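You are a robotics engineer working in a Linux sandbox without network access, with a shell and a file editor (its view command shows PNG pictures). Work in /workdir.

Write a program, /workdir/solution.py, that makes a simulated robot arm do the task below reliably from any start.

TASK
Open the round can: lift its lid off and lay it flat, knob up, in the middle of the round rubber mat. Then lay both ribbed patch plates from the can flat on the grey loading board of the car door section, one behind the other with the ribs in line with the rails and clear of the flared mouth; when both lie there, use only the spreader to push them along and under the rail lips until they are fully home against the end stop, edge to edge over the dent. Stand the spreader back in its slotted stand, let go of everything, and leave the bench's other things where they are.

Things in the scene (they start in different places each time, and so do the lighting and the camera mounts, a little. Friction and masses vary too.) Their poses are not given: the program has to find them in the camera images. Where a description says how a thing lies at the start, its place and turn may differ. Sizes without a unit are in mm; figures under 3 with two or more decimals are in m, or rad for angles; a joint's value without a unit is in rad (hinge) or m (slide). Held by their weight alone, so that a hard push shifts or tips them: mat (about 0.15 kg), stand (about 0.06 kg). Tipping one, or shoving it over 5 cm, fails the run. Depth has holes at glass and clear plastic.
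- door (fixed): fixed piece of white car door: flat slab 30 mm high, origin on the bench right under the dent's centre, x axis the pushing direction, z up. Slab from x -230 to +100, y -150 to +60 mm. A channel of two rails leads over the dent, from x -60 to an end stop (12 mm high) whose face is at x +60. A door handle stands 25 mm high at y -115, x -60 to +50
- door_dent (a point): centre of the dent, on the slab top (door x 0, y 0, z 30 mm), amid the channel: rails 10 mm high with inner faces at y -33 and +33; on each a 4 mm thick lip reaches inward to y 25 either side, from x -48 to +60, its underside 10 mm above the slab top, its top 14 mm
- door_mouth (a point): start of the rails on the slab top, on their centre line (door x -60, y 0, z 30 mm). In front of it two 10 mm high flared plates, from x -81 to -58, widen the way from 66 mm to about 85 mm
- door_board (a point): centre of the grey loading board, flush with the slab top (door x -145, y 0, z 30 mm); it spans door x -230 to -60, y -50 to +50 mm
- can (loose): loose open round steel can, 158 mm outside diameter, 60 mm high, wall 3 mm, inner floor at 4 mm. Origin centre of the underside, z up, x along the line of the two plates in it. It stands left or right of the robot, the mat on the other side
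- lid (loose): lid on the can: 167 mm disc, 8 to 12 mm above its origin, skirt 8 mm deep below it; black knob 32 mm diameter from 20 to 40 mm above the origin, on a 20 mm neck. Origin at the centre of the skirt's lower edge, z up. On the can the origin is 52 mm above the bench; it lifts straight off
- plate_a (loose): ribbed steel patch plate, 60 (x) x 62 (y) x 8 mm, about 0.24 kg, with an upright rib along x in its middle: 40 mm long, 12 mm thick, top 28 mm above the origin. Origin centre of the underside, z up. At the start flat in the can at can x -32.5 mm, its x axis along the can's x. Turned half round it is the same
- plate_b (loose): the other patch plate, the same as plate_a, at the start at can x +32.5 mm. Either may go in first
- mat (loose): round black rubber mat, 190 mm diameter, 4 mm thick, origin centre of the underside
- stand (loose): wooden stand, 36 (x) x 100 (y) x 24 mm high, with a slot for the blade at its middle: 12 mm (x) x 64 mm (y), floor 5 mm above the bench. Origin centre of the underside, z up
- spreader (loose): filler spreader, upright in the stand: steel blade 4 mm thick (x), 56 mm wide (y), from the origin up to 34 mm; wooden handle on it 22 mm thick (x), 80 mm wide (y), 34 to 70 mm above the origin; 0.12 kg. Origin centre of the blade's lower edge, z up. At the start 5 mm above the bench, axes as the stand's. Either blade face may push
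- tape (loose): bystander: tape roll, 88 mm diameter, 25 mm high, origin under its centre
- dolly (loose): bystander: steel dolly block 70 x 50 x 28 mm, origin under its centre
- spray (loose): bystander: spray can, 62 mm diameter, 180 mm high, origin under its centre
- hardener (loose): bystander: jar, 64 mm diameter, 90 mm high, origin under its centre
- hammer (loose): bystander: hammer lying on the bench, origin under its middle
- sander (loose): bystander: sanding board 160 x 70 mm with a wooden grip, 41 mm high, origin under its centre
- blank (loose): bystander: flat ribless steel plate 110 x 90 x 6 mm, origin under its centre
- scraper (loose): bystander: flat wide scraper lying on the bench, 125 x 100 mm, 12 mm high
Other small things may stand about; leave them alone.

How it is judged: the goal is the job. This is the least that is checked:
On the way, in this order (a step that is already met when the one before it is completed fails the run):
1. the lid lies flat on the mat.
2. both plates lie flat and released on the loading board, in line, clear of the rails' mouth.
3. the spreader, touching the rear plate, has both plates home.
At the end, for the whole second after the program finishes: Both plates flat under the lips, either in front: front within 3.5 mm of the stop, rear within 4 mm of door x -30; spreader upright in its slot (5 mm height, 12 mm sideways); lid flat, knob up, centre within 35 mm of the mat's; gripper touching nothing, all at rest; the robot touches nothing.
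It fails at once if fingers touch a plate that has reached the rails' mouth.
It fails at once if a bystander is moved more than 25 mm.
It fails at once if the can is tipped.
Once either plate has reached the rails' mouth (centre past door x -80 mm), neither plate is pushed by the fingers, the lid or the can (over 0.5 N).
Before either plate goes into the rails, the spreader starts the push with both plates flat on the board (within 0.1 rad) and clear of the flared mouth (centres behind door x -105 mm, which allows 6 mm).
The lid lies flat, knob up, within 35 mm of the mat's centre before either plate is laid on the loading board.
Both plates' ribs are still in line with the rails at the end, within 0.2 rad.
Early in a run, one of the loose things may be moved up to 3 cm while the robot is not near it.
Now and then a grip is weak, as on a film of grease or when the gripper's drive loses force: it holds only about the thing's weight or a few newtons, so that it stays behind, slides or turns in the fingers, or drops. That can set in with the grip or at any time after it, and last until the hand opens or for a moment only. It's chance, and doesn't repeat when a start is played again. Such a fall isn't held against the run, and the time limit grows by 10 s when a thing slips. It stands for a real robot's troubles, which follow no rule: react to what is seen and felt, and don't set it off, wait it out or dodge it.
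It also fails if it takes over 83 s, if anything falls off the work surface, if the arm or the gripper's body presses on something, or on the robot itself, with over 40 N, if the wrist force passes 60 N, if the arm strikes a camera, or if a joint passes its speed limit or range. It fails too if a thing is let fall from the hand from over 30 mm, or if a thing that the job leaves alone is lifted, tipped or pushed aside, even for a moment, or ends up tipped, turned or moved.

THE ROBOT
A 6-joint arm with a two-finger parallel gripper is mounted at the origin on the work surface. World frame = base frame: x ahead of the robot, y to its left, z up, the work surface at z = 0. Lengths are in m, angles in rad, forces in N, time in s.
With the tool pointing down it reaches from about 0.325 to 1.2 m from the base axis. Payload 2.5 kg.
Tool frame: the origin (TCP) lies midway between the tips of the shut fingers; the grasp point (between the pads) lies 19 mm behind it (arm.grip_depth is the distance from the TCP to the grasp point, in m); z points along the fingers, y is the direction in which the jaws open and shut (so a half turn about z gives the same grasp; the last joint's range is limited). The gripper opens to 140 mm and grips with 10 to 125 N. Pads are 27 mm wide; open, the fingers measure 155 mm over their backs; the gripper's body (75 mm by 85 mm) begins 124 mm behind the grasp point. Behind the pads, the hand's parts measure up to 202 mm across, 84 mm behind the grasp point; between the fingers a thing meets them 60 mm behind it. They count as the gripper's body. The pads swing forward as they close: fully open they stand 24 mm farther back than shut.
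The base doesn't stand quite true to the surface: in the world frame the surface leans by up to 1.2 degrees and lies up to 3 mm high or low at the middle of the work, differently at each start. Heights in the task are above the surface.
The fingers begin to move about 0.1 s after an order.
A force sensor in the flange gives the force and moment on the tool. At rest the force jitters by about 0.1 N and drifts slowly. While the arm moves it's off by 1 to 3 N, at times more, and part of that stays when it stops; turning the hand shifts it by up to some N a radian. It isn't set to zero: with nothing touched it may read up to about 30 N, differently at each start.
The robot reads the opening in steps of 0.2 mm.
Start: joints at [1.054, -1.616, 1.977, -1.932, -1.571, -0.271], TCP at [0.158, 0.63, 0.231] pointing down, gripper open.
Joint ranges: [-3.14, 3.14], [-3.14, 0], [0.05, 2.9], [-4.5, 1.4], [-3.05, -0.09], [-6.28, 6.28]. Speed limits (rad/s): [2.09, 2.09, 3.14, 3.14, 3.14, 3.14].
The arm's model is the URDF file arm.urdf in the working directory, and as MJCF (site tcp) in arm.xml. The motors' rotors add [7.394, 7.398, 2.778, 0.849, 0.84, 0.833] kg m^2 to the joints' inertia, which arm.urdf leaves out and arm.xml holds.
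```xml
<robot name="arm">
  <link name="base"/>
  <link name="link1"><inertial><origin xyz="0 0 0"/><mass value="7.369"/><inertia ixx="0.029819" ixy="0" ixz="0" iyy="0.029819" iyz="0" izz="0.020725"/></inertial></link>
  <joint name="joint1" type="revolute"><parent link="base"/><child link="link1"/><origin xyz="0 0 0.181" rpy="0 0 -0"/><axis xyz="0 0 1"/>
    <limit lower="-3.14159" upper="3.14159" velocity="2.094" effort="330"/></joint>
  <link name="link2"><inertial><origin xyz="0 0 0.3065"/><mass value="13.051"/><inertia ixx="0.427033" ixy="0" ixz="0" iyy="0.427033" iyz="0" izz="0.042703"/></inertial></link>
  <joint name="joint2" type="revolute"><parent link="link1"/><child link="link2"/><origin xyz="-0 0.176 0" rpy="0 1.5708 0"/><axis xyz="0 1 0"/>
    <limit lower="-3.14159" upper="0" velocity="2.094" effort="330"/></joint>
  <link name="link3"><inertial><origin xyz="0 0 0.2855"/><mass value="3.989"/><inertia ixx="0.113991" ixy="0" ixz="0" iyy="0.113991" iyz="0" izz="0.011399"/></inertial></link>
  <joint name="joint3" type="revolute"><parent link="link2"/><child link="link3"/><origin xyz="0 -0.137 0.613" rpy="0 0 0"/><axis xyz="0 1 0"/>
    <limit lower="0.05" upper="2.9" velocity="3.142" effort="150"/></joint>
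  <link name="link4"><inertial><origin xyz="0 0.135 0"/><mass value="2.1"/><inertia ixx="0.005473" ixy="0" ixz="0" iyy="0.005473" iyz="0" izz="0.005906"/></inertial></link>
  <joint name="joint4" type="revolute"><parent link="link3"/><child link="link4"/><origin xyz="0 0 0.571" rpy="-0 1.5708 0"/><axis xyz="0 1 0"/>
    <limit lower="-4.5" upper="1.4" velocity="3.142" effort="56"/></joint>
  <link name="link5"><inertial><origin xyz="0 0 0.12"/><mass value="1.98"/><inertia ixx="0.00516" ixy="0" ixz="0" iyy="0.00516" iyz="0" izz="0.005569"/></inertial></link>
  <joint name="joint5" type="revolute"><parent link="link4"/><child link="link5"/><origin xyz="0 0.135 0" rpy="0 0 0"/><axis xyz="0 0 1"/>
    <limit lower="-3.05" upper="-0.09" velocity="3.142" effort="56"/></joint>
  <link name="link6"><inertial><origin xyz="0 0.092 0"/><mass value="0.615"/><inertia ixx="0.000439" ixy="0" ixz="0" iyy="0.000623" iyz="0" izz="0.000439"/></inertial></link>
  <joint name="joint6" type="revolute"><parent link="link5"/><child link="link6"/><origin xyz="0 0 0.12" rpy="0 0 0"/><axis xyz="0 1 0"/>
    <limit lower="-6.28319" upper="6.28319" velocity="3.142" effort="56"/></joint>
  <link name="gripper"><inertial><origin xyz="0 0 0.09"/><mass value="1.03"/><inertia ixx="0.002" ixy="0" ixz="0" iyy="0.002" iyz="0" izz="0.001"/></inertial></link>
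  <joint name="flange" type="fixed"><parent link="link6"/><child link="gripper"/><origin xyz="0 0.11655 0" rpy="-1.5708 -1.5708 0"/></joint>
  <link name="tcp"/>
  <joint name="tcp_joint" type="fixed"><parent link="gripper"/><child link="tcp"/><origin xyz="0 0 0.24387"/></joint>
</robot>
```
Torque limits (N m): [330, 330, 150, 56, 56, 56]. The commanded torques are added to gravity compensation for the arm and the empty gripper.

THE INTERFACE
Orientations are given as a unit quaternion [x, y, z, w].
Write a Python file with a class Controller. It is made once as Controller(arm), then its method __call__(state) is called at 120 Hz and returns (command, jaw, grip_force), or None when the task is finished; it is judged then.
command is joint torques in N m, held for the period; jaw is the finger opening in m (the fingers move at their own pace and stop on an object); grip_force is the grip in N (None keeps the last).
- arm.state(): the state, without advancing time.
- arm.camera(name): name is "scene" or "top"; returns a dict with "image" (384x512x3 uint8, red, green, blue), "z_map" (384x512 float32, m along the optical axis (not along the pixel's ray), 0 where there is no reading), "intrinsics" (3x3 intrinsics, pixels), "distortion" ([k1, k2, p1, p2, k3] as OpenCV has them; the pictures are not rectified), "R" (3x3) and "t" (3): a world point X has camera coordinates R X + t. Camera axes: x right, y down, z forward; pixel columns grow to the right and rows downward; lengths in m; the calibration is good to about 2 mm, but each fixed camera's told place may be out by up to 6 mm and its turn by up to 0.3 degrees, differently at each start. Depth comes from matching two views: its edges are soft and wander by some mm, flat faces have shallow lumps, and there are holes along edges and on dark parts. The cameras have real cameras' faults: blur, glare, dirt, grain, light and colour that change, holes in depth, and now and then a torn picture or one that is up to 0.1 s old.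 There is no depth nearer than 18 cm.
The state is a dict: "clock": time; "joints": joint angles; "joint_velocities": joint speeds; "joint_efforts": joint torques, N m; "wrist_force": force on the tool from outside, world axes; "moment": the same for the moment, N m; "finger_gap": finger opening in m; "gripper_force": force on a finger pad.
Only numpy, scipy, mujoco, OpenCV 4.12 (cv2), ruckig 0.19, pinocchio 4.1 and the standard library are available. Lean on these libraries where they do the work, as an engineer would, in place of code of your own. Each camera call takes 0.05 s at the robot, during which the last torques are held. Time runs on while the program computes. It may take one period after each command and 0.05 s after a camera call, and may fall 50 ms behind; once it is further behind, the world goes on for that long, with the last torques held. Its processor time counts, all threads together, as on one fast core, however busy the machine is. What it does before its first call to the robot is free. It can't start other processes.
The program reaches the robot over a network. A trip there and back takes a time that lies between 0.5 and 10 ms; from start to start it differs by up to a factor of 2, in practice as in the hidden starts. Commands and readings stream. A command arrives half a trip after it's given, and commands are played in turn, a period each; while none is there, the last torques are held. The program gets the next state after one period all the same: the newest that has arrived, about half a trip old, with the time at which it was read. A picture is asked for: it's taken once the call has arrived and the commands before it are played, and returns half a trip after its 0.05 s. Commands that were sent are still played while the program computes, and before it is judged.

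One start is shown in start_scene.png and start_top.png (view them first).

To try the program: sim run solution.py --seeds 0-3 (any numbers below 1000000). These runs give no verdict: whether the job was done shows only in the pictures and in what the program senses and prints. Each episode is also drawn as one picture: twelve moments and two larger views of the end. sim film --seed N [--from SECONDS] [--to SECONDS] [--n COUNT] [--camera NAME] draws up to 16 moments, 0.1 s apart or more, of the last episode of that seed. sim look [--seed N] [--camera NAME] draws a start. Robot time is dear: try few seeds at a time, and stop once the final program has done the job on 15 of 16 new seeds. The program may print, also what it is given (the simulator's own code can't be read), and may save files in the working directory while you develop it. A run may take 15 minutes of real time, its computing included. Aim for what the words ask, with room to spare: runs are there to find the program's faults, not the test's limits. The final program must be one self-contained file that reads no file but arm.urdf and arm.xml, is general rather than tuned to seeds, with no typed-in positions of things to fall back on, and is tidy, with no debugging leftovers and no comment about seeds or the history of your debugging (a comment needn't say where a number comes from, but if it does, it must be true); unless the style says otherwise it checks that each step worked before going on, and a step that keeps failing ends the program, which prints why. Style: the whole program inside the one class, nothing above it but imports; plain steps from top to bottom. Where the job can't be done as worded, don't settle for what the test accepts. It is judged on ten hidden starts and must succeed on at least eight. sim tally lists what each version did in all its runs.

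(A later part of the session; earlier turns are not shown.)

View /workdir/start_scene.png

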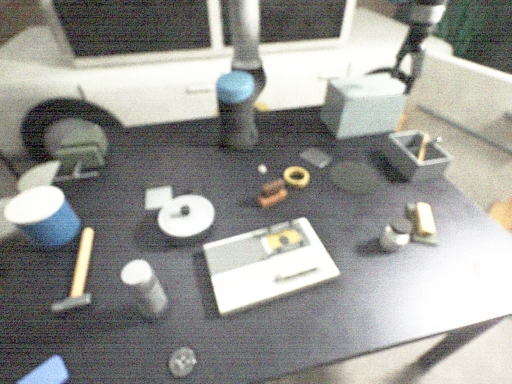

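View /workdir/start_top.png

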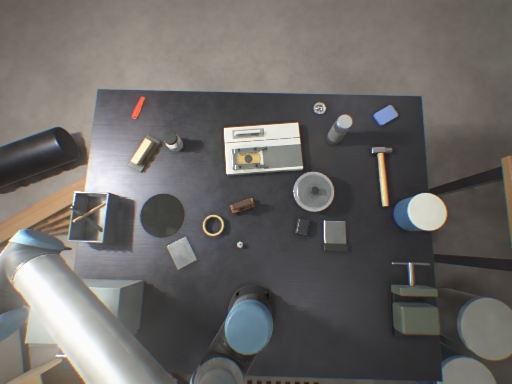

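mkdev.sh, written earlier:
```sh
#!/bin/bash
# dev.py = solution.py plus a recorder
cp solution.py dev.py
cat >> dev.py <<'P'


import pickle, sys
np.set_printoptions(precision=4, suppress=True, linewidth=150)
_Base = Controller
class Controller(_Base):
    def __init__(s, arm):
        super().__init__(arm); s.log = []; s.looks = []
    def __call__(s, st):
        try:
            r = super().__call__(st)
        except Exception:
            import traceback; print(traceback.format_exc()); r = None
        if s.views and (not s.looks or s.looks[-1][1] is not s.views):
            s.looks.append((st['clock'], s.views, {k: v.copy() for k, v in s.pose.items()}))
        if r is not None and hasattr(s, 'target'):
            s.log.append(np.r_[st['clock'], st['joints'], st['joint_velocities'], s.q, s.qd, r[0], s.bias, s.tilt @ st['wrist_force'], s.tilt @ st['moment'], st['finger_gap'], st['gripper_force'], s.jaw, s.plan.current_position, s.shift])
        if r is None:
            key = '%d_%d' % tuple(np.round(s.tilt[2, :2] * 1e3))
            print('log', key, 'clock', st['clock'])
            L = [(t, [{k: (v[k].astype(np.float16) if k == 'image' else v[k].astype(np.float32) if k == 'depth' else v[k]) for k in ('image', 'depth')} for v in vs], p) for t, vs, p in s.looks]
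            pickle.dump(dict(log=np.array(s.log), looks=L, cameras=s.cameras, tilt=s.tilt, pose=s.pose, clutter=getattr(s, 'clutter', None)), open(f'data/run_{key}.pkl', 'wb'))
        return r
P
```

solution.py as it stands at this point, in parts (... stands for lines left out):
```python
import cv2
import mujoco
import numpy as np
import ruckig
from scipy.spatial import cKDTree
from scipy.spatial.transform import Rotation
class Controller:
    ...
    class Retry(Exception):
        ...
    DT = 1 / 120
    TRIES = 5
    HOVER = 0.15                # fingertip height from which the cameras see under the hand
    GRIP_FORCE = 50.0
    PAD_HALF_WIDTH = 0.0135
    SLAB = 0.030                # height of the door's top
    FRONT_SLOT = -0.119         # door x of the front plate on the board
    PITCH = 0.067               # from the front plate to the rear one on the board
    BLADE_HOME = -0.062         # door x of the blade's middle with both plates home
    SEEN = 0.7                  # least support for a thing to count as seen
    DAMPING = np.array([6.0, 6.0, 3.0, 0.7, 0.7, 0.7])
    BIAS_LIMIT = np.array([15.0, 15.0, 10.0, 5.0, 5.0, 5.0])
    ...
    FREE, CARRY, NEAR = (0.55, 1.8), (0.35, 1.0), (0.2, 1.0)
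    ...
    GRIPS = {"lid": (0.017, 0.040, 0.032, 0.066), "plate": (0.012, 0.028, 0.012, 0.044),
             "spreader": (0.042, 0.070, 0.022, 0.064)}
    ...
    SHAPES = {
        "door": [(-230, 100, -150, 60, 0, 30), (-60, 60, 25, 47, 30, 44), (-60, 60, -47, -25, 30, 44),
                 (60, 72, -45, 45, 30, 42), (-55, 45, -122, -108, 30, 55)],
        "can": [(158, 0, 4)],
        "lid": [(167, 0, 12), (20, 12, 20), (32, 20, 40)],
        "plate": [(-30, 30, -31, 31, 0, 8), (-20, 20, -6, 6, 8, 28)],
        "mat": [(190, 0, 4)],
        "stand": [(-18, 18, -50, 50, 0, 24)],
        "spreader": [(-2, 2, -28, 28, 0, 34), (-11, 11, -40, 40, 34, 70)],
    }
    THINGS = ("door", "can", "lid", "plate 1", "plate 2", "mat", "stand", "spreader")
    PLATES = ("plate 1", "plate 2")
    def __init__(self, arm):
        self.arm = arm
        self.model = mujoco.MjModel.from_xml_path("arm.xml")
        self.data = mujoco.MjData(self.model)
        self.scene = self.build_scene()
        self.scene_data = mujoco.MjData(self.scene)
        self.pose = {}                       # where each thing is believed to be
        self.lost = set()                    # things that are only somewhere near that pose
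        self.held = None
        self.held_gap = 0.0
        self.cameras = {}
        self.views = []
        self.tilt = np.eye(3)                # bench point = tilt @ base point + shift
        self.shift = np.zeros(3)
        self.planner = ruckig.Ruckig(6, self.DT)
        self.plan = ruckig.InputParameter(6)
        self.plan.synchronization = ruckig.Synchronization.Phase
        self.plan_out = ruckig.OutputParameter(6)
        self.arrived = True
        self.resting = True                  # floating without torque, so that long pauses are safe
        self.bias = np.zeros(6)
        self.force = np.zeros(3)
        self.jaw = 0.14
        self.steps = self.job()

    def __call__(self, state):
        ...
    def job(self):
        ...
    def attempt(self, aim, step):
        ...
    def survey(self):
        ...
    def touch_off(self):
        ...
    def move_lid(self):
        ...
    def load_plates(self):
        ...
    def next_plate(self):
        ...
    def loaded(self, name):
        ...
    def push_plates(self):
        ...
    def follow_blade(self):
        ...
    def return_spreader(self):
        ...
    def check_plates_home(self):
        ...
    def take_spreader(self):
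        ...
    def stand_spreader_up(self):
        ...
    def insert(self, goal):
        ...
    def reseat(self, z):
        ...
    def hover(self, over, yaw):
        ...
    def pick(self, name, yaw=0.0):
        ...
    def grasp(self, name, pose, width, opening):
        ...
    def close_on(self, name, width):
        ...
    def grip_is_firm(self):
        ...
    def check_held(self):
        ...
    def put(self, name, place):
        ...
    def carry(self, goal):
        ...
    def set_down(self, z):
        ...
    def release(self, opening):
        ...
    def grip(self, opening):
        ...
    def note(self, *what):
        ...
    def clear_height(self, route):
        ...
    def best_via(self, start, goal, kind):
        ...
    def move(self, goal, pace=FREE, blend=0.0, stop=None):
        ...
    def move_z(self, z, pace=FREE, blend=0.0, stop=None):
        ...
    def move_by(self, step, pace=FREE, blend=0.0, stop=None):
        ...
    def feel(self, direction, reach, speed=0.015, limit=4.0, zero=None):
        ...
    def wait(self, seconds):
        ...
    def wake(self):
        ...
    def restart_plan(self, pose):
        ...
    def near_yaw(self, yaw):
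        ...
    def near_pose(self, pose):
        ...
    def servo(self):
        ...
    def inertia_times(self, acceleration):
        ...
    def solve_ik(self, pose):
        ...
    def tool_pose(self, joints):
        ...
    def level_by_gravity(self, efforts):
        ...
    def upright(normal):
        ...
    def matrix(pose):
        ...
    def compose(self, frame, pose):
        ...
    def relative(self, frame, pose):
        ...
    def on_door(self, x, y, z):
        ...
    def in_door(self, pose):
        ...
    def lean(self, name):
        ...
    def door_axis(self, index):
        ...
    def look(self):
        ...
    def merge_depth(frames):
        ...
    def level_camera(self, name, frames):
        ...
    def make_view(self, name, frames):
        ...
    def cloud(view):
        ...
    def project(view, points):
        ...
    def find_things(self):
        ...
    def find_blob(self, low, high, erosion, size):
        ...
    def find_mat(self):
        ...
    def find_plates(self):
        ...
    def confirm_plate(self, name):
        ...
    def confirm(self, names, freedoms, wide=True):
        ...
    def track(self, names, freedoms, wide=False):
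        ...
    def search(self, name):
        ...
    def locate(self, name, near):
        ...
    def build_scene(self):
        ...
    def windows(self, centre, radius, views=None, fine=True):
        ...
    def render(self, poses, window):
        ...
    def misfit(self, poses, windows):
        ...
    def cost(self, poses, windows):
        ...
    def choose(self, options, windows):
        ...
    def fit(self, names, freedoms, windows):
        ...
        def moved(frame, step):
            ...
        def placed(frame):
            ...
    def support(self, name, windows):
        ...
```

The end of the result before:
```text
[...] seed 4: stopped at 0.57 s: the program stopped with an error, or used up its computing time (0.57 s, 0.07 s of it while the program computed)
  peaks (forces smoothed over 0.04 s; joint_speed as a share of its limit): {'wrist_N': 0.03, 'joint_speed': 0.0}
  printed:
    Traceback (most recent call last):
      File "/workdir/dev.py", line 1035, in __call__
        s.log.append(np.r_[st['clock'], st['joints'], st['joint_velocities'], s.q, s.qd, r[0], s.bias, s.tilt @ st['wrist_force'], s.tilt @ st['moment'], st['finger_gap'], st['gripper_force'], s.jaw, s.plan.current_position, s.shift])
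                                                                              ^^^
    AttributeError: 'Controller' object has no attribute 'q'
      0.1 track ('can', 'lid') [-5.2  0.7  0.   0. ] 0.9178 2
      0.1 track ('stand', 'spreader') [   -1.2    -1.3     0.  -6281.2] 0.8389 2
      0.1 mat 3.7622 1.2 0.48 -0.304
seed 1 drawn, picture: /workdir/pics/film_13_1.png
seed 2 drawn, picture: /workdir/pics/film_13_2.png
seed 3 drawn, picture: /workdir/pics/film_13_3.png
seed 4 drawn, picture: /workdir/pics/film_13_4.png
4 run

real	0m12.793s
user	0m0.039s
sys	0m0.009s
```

```bash
cd /workdir; sed -i 's/^        self.bias = np.zeros(6)$/        self.q, self.qd, self.bias = np.zeros((3, 6))/' solution.py; wc solution.py; grep -c "def " solution.py; grep -o "def [a-z_]*" solution.py | sort | uniq -d; ./mkdev.sh; time sim run dev.py --seeds 1-4
```

```text
 1018  5714 52550 solution.py
79
seed 1: ran (70.43 s, 2.88 s of it while the program computed)
  peaks (forces smoothed over 0.04 s; joint_speed as a share of its limit): {'wrist_N': 19.94, 'joint_speed': 0.73}
  printed:
      0.1 track ('can', 'lid') [-1.  4.  0.  0.] 0.9241 2
      0.1 track ('stand', 'spreader') [ 1.6  0.4  0.  13.4] 0.8223 2
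      0.1 mat 3.826 1.2 0.472 0.376
      9.1 touch [-0.0003  0.0006  0.0008]
      11.0 track ('can', 'lid') [0.  0.7 0.  0. ] 0.9114 2
      11.0 mat 3.7425 2.1919 0.492 0.368
      13.8 lid gap 0.0291 49.656
      18.4 lid down 0.0003 0.0291 49.1509
      19.4 track ('lid',) [ 2.8 -5.1  0.   0. ] 0.9458 2
      19.4 track ('can',) [0.5 0.3 0.  0. ] 0.8924 2
      19.4 plates [np.float64(0.85), np.float64(0.83)]
      19.4 track ('stand', 'spreader') [ 0.1 -0.2  0.  -3.8] 0.8446 2
      22.0 track ('can', 'plate 2', 'plate 1') [ 0.8  1.3  0.  -0. ] 0.8564 2
      22.0 track ('plate 1',) [-1.4  1.1  0.   0. ] 0.8568 2
      24.7 plate 1 gap 0.0091 52.6279
      28.2 plate 1 down 0.0003 0.0091 52.0583
      29.2 track ('plate 1',) [ 2.   2.7  0.  99.8] 0.8606 2
      29.2 plate 1 [-0.1167 -0.0024  0.03    0.0998  0.      0.    ]
      31.4 track ('can', 'plate 2') [ 0.7  0.8  0.  -0. ] 0.8501 2
      31.4 track ('plate 2',) [4.6 2.2 0.  0. ] 0.9077 2
      34.4 plate 2 gap 0.0091 52.5831
    34.6 s: the plate 2 slipped out of the fingers
      36.4 located plate 2 [ 0.5507 -0.3588  0.0028  0.1412  0.      0.    ] 0.9252
      41.0 plate 2 gap 0.0092 52.6616
    41.3 s: the plate 2 slipped out of the fingers
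      43.1 located plate 2 [ 0.5501 -0.3562  0.0027 -2.9678  0.      0.    ] 0.9236
      47.6 plate 2 gap 0.0092 52.4869
      52.0 plate 2 down -0.0012 0.0092 52.1395
      53.0 track ('plate 2',) [  1.5   7.1   0.  -17. ] 0.9533 2
      53.0 track ('plate 1',) [ 1.4 -1.5  0.  42.1] 0.8939 2
      53.0 plate 2 [-0.177  -0.0027  0.03   -0.017   0.      0.    ]
      54.3 track ('stand', 'spreader') [ 1.3  0.5  0.  -0.7] 0.8119 2
      56.8 spreader gap 0.02 48.997
      60.2 blade 0.0002
      63.7 home [-0.0618  0.0002  0.0748  1.5703 -0.0006  0.003 ] 0.752 True
      67.7 slot 0.0002
      68.7 track ('spreader',) [ 1.4 -0.1  0.   0. ] 0.8346 2
      68.7 in stand [-0.0013 -0.0006  0.005   0.      0.      0.    ]
      68.7 track ('plate 1', 'plate 2') [1.4 0.1 0.  0. ] 0.9641 2
      68.7 final [ 0.0299 -0.0014  0.03    0.      0.      0.    ]
    Job done.
    log 17_1 clock 68.6667
seed 2: stopped at 73.90 s: the program stopped with an error, or used up its computing time (73.9 s, 2.72 s of it while the program computed)
  peaks (forces smoothed over 0.04 s; joint_speed as a share of its limit): {'wrist_N': 23.63, 'joint_speed': 0.71}
  printed:
    Traceback (most recent call last):
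      File "/workdir/dev.py", line 1040, in __call__
        pickle.dump(dict(log=np.array(s.log), looks=L, cameras=s.cameras, tilt=s.tilt, pose=s.pose, clutter=getattr(s, 'clutter', None)), open(f'data/run_{key}.pkl', 'wb'))
        ~~~~~~~~~~~^^^^^^^^^^^^^^^^^^^^^^^^^^^^^^^^^^^^^^^^^^^^^^^^^^^^^^^^^^^^^^^^^^^^^^^^^^^^^^^^^^^^^^^^^^^^^^^^^^^^^^^^^^^^^^^^^^^^^^^^^^^^^^^^^^^^^^^^^^^^^^^^^^^^^^^^^
    OSError: [Errno 27] File too large
      0.1 track ('can', 'lid') [-0.5 -2.1  0.   0. ] 0.9495 2
      0.1 track ('stand', 'spreader') [-0.2  1.5  0.  -4.3] 0.8502 2
      0.1 mat 3.2468 1.2 0.456 0.228
      9.4 touch [-0.0005  0.0004 -0.003 ]
      11.5 track ('can', 'lid') [-0.1 -0.4  0.   0. ] 0.9431 2
      11.5 mat 3.0462 2.0991 0.472 0.24
      14.3 lid gap 0.0291 49.9032
      19.2 lid down 0.0003 0.0291 49.2936
      20.3 track ('lid',) [ 0.9 -4.6  0.   0. ] 0.9643 2
      20.3 track ('can',) [-0.7 -0.5  0.   0. ] 0.9251 2
      20.3 plates [np.float64(0.94), np.float64(0.97)]
      20.3 track ('stand', 'spreader') [  0.3  -0.6   0.  -38.3] 0.8776 2
      22.8 track ('can', 'plate 2', 'plate 1') [-0.5 -0.5  0.   0. ] 0.9248 2
      22.8 track ('plate 1',) [ 0.6 -0.4  0.   0. ] 0.9376 2
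      25.5 plate 1 gap 0.0091 52.7909
      29.0 plate 1 down 0.0002 0.0091 52.1088
      30.0 track ('plate 1',) [ -1.9  -1.4   0.  -40.3] 0.9649 1
      30.0 plate 1 [-0.1207  0.0016  0.03   -0.0403  0.      0.    ]
      31.5 track ('can', 'plate 2') [-0.8 -0.4  0.   0. ] 0.9477 2
      31.5 track ('plate 2',) [-1.1  0.6  0.   0. ] 0.978 2
      34.2 plate 2 gap 0.0091 51.8682
      37.5 plate 2 down 0.0002 0.0091 51.5597
      38.5 track ('plate 2',) [ 1.8 -0.4  0.  54.7] 0.8994 1
      38.5 track ('plate 1',) [ 1.3 -0.1  0.  65.3] 0.9589 2
      38.5 plate 2 [-0.1878 -0.0018  0.03    0.0547  0.      0.    ]
      39.9 track ('stand', 'spreader') [-0.7  0.9  0.  34.6] 0.942 2
      42.4 spreader gap 0.02 49.094
      46.0 blade 0.0002
      49.7 home [-0.062   0.0001  0.0748  1.5703 -0.0003  0.0033] 0.0356 True
      53.9 slot 0.0002
      54.9 track ('spreader',) [16.  -1.9  0.   0. ] 0.5496 2
    54.9 s: the spreader is not to be seen upright in its stand
      56.4 located spreader [ 0.4239  0.0212  0.0005 -0.2424  0.2949 -0.0966] 0.834
      56.4 track ('stand',) [-2.8 -0.7  0.  31.2] 0.8304 2
      60.0 spreader gap 0.0277 44.0412
    60.1 s: no firm grip on the spreader
      61.6 located spreader [ 0.4099  0.0251  0.0007 -0.252   0.283  -0.0517] 0.8596
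      61.6 track ('stand',) [-15.6   3.    0.   12.2] 0.7951 2
    64.8 s: the fingers met something on the way down to the spreader
      66.3 located spreader [ 0.4     0.0316  0.0028 -0.1789  0.3351  0.0365] 0.8882
      66.3 track ('stand',) [-8.4  1.8  0.  -8.2] 0.8068 2
    69.3 s: the fingers met something on the way down to the spreader
      70.8 located spreader [ 0.3902  0.0352  0.0027 -0.2037  0.3724  0.0561] 0.8549
      70.8 track ('stand',) [ -8.2   2.    0.  -17.4] 0.903 2
    73.9 s: the fingers met something on the way down to the spreader
    Stopped: could not stand the spreader in its slot in 5 attempts
    log -3_-14 clock 73.9
seed 3: stopped at 52.03 s: the force at the wrist passed 60 N (52.03 s, 1.44 s of it while the program computed)
  peaks (forces smoothed over 0.04 s; joint_speed as a share of its limit): {'wrist_N': 60.6, 'joint_speed': 0.89}
  printed:
      0.1 track ('can', 'lid') [0.7 0.7 0.  0. ] 0.9509 2
      0.1 track ('stand', 'spreader') [    0.3    -3.      0.  -6256.8] 0.8482 2
      0.1 mat 3.5558 1.2 0.532 -0.312
      9.1 touch [-0.0003 -0.0006  0.0029]
      10.6 track ('can', 'lid') [-0.1 -0.2  0.   0. ] 0.9632 2
      10.6 mat 3.536 2.1347 0.552 -0.32
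      13.4 lid gap 0.0291 49.6511
      17.7 lid down 0.0036 0.0285 55.3802
      18.8 track ('lid',) [-0.1 -2.3  0.   0. ] 0.984 2
      18.8 track ('can',) [ 0.4 -0.   0.   0. ] 0.9089 2
      18.8 plates [np.float64(0.93), np.float64(0.94)]
      18.8 track ('stand', 'spreader') [  0.3   0.2   0.  -19.1] 0.8502 2
      21.4 track ('can', 'plate 2', 'plate 1') [ 1. -1.  0.  0.] 0.8592 2
      21.4 track ('plate 1',) [ 2.5 -1.4  0.   0. ] 0.871 1
      24.0 plate 1 gap 0.0091 52.3674
      27.8 plate 1 down 0.0002 0.0091 52.0035
      28.8 track ('plate 1',) [  0.5  -3.2   0.  -47.5] 0.9801 1
      28.8 plate 1 [-0.1222 -0.0004  0.03   -0.0475  0.      0.    ]
      30.7 track ('can', 'plate 2') [ 0.4 -0.9  0.   0. ] 0.9414 2
      30.7 track ('plate 2',) [-0.1 -0.9  0.   0. ] 0.9196 1
      33.4 plate 2 gap 0.0091 52.4644
      37.4 plate 2 down 0.0002 0.0091 51.9327
      38.5 track ('plate 2',) [  2.1  -4.1   0.  -44. ] 0.9526 1
      38.5 track ('plate 1',) [  0.8  -0.2   0.  -41.2] 0.9717 2
      38.5 plate 2 [-0.1934 -0.002   0.03   -0.044   0.      0.    ]
      39.7 track ('stand', 'spreader') [-0.5 -0.9  0.  24.5] 0.9206 2
      42.2 spreader gap 0.0202 49.0374
      45.7 blade -0.004
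    45.7 s: the spreader is loose or has shifted; gripping it anew
      46.4 spreader gap 0.0019 0.0
    46.6 s: no firm grip on the spreader
      48.4 located spreader [ 0.6249 -0.2358  0.0103 -0.0032  1.5662 -1.5087] 0.9781
      48.4 track ('stand',) [ 0.3  0.9  0.  -7.1] 0.9141 2
seed 4: ran (56.58 s, 2.01 s of it while the program computed)
  peaks (forces smoothed over 0.04 s; joint_speed as a share of its limit): {'wrist_N': 17.25, 'joint_speed': 0.66}
  printed:
      0.1 track ('can', 'lid') [-5.5  0.9  0.   0. ] 0.9174 2
      0.1 track ('stand', 'spreader') [   -1.2    -0.7     0.  -6275.8] 0.8477 2
      0.1 mat 3.7614 1.2 0.48 -0.304
      9.4 touch [ 0.0019  0.0007 -0.0022]
      10.7 track ('can', 'lid') [-2.2  1.2  0.   0. ] 0.9727 2
      10.7 mat 3.8719 2.632 0.496 -0.312
      13.5 lid gap 0.0291 49.6262
      17.6 lid down 0.0001 0.0296 39.3623
      18.6 track ('lid',) [0.2 0.6 0.  0. ] 0.9761 2
      18.6 track ('can',) [-1.1  0.3  0.   0. ] 0.8862 2
      18.6 plates [np.float64(0.93), np.float64(0.92)]
      18.6 track ('stand', 'spreader') [-0.1 -0.4  0.  -8.3] 0.8373 2
      20.8 track ('can', 'plate 2', 'plate 1') [-2.4  0.8  0.   0. ] 0.9328 2
      20.8 track ('plate 1',) [-1.7 -1.7  0.   0. ] 0.9333 1
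      23.5 plate 1 gap 0.0091 52.2607
      26.9 plate 1 down 0.0003 0.0091 51.7851
      27.9 track ('plate 1',) [  1.6   1.8   0.  -43.6] 0.9352 2
      27.9 plate 1 [-0.1169 -0.0012  0.03   -0.0436  0.      0.    ]
      29.5 track ('can', 'plate 2') [-1.7  1.2  0.   0. ] 0.9679 2
      29.5 track ('plate 2',) [-1.6 -0.6  0.   0. ] 0.9759 2
      32.2 plate 2 gap 0.0091 52.0584
      35.8 plate 2 down 0.0002 0.0091 51.5664
      36.8 track ('plate 2',) [0.2 2.3 0.  6.9] 0.995 2
      36.8 track ('plate 1',) [  0.4   0.9   0.  -18.2] 0.9479 2
      36.8 plate 2 [-0.1816  0.0002  0.03    0.0069  0.      0.    ]
      38.2 track ('stand', 'spreader') [-2.   0.3  0.  34.4] 0.8501 2
      40.7 spreader gap 0.02 49.1203
      44.2 blade 0.0002
      47.9 home [-0.0609 -0.0001  0.0748 -1.5711 -0.0001 -0.0027] -1.1041 True
      52.0 slot 0.0002
      53.0 track ('spreader',) [24.2  2.2  0.   0. ] 0.2261 2
    53.0 s: the spreader is not to be seen upright in its stand
      54.5 located spreader [ 0.5315  0.0585  0.0177  2.1961  1.4755 -1.0519] 0.8655
      54.5 track ('stand',) [ 23.8   3.4   0.  -22.1] 0.6022 2
    Stopped: the spreader has fallen where the hand cannot stand it up
    log 12_4 clock 54.5417
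seed 1 drawn, picture: /workdir/pics/film_17_1.png
seed 2 drawn, picture: /workdir/pics/film_17_2.png
seed 3 drawn, picture: /workdir/pics/film_17_3.png
seed 4 drawn, picture: /workdir/pics/film_17_4.png
4 run

real	3m51.823s
user	0m0.030s
sys	0m0.009s
```

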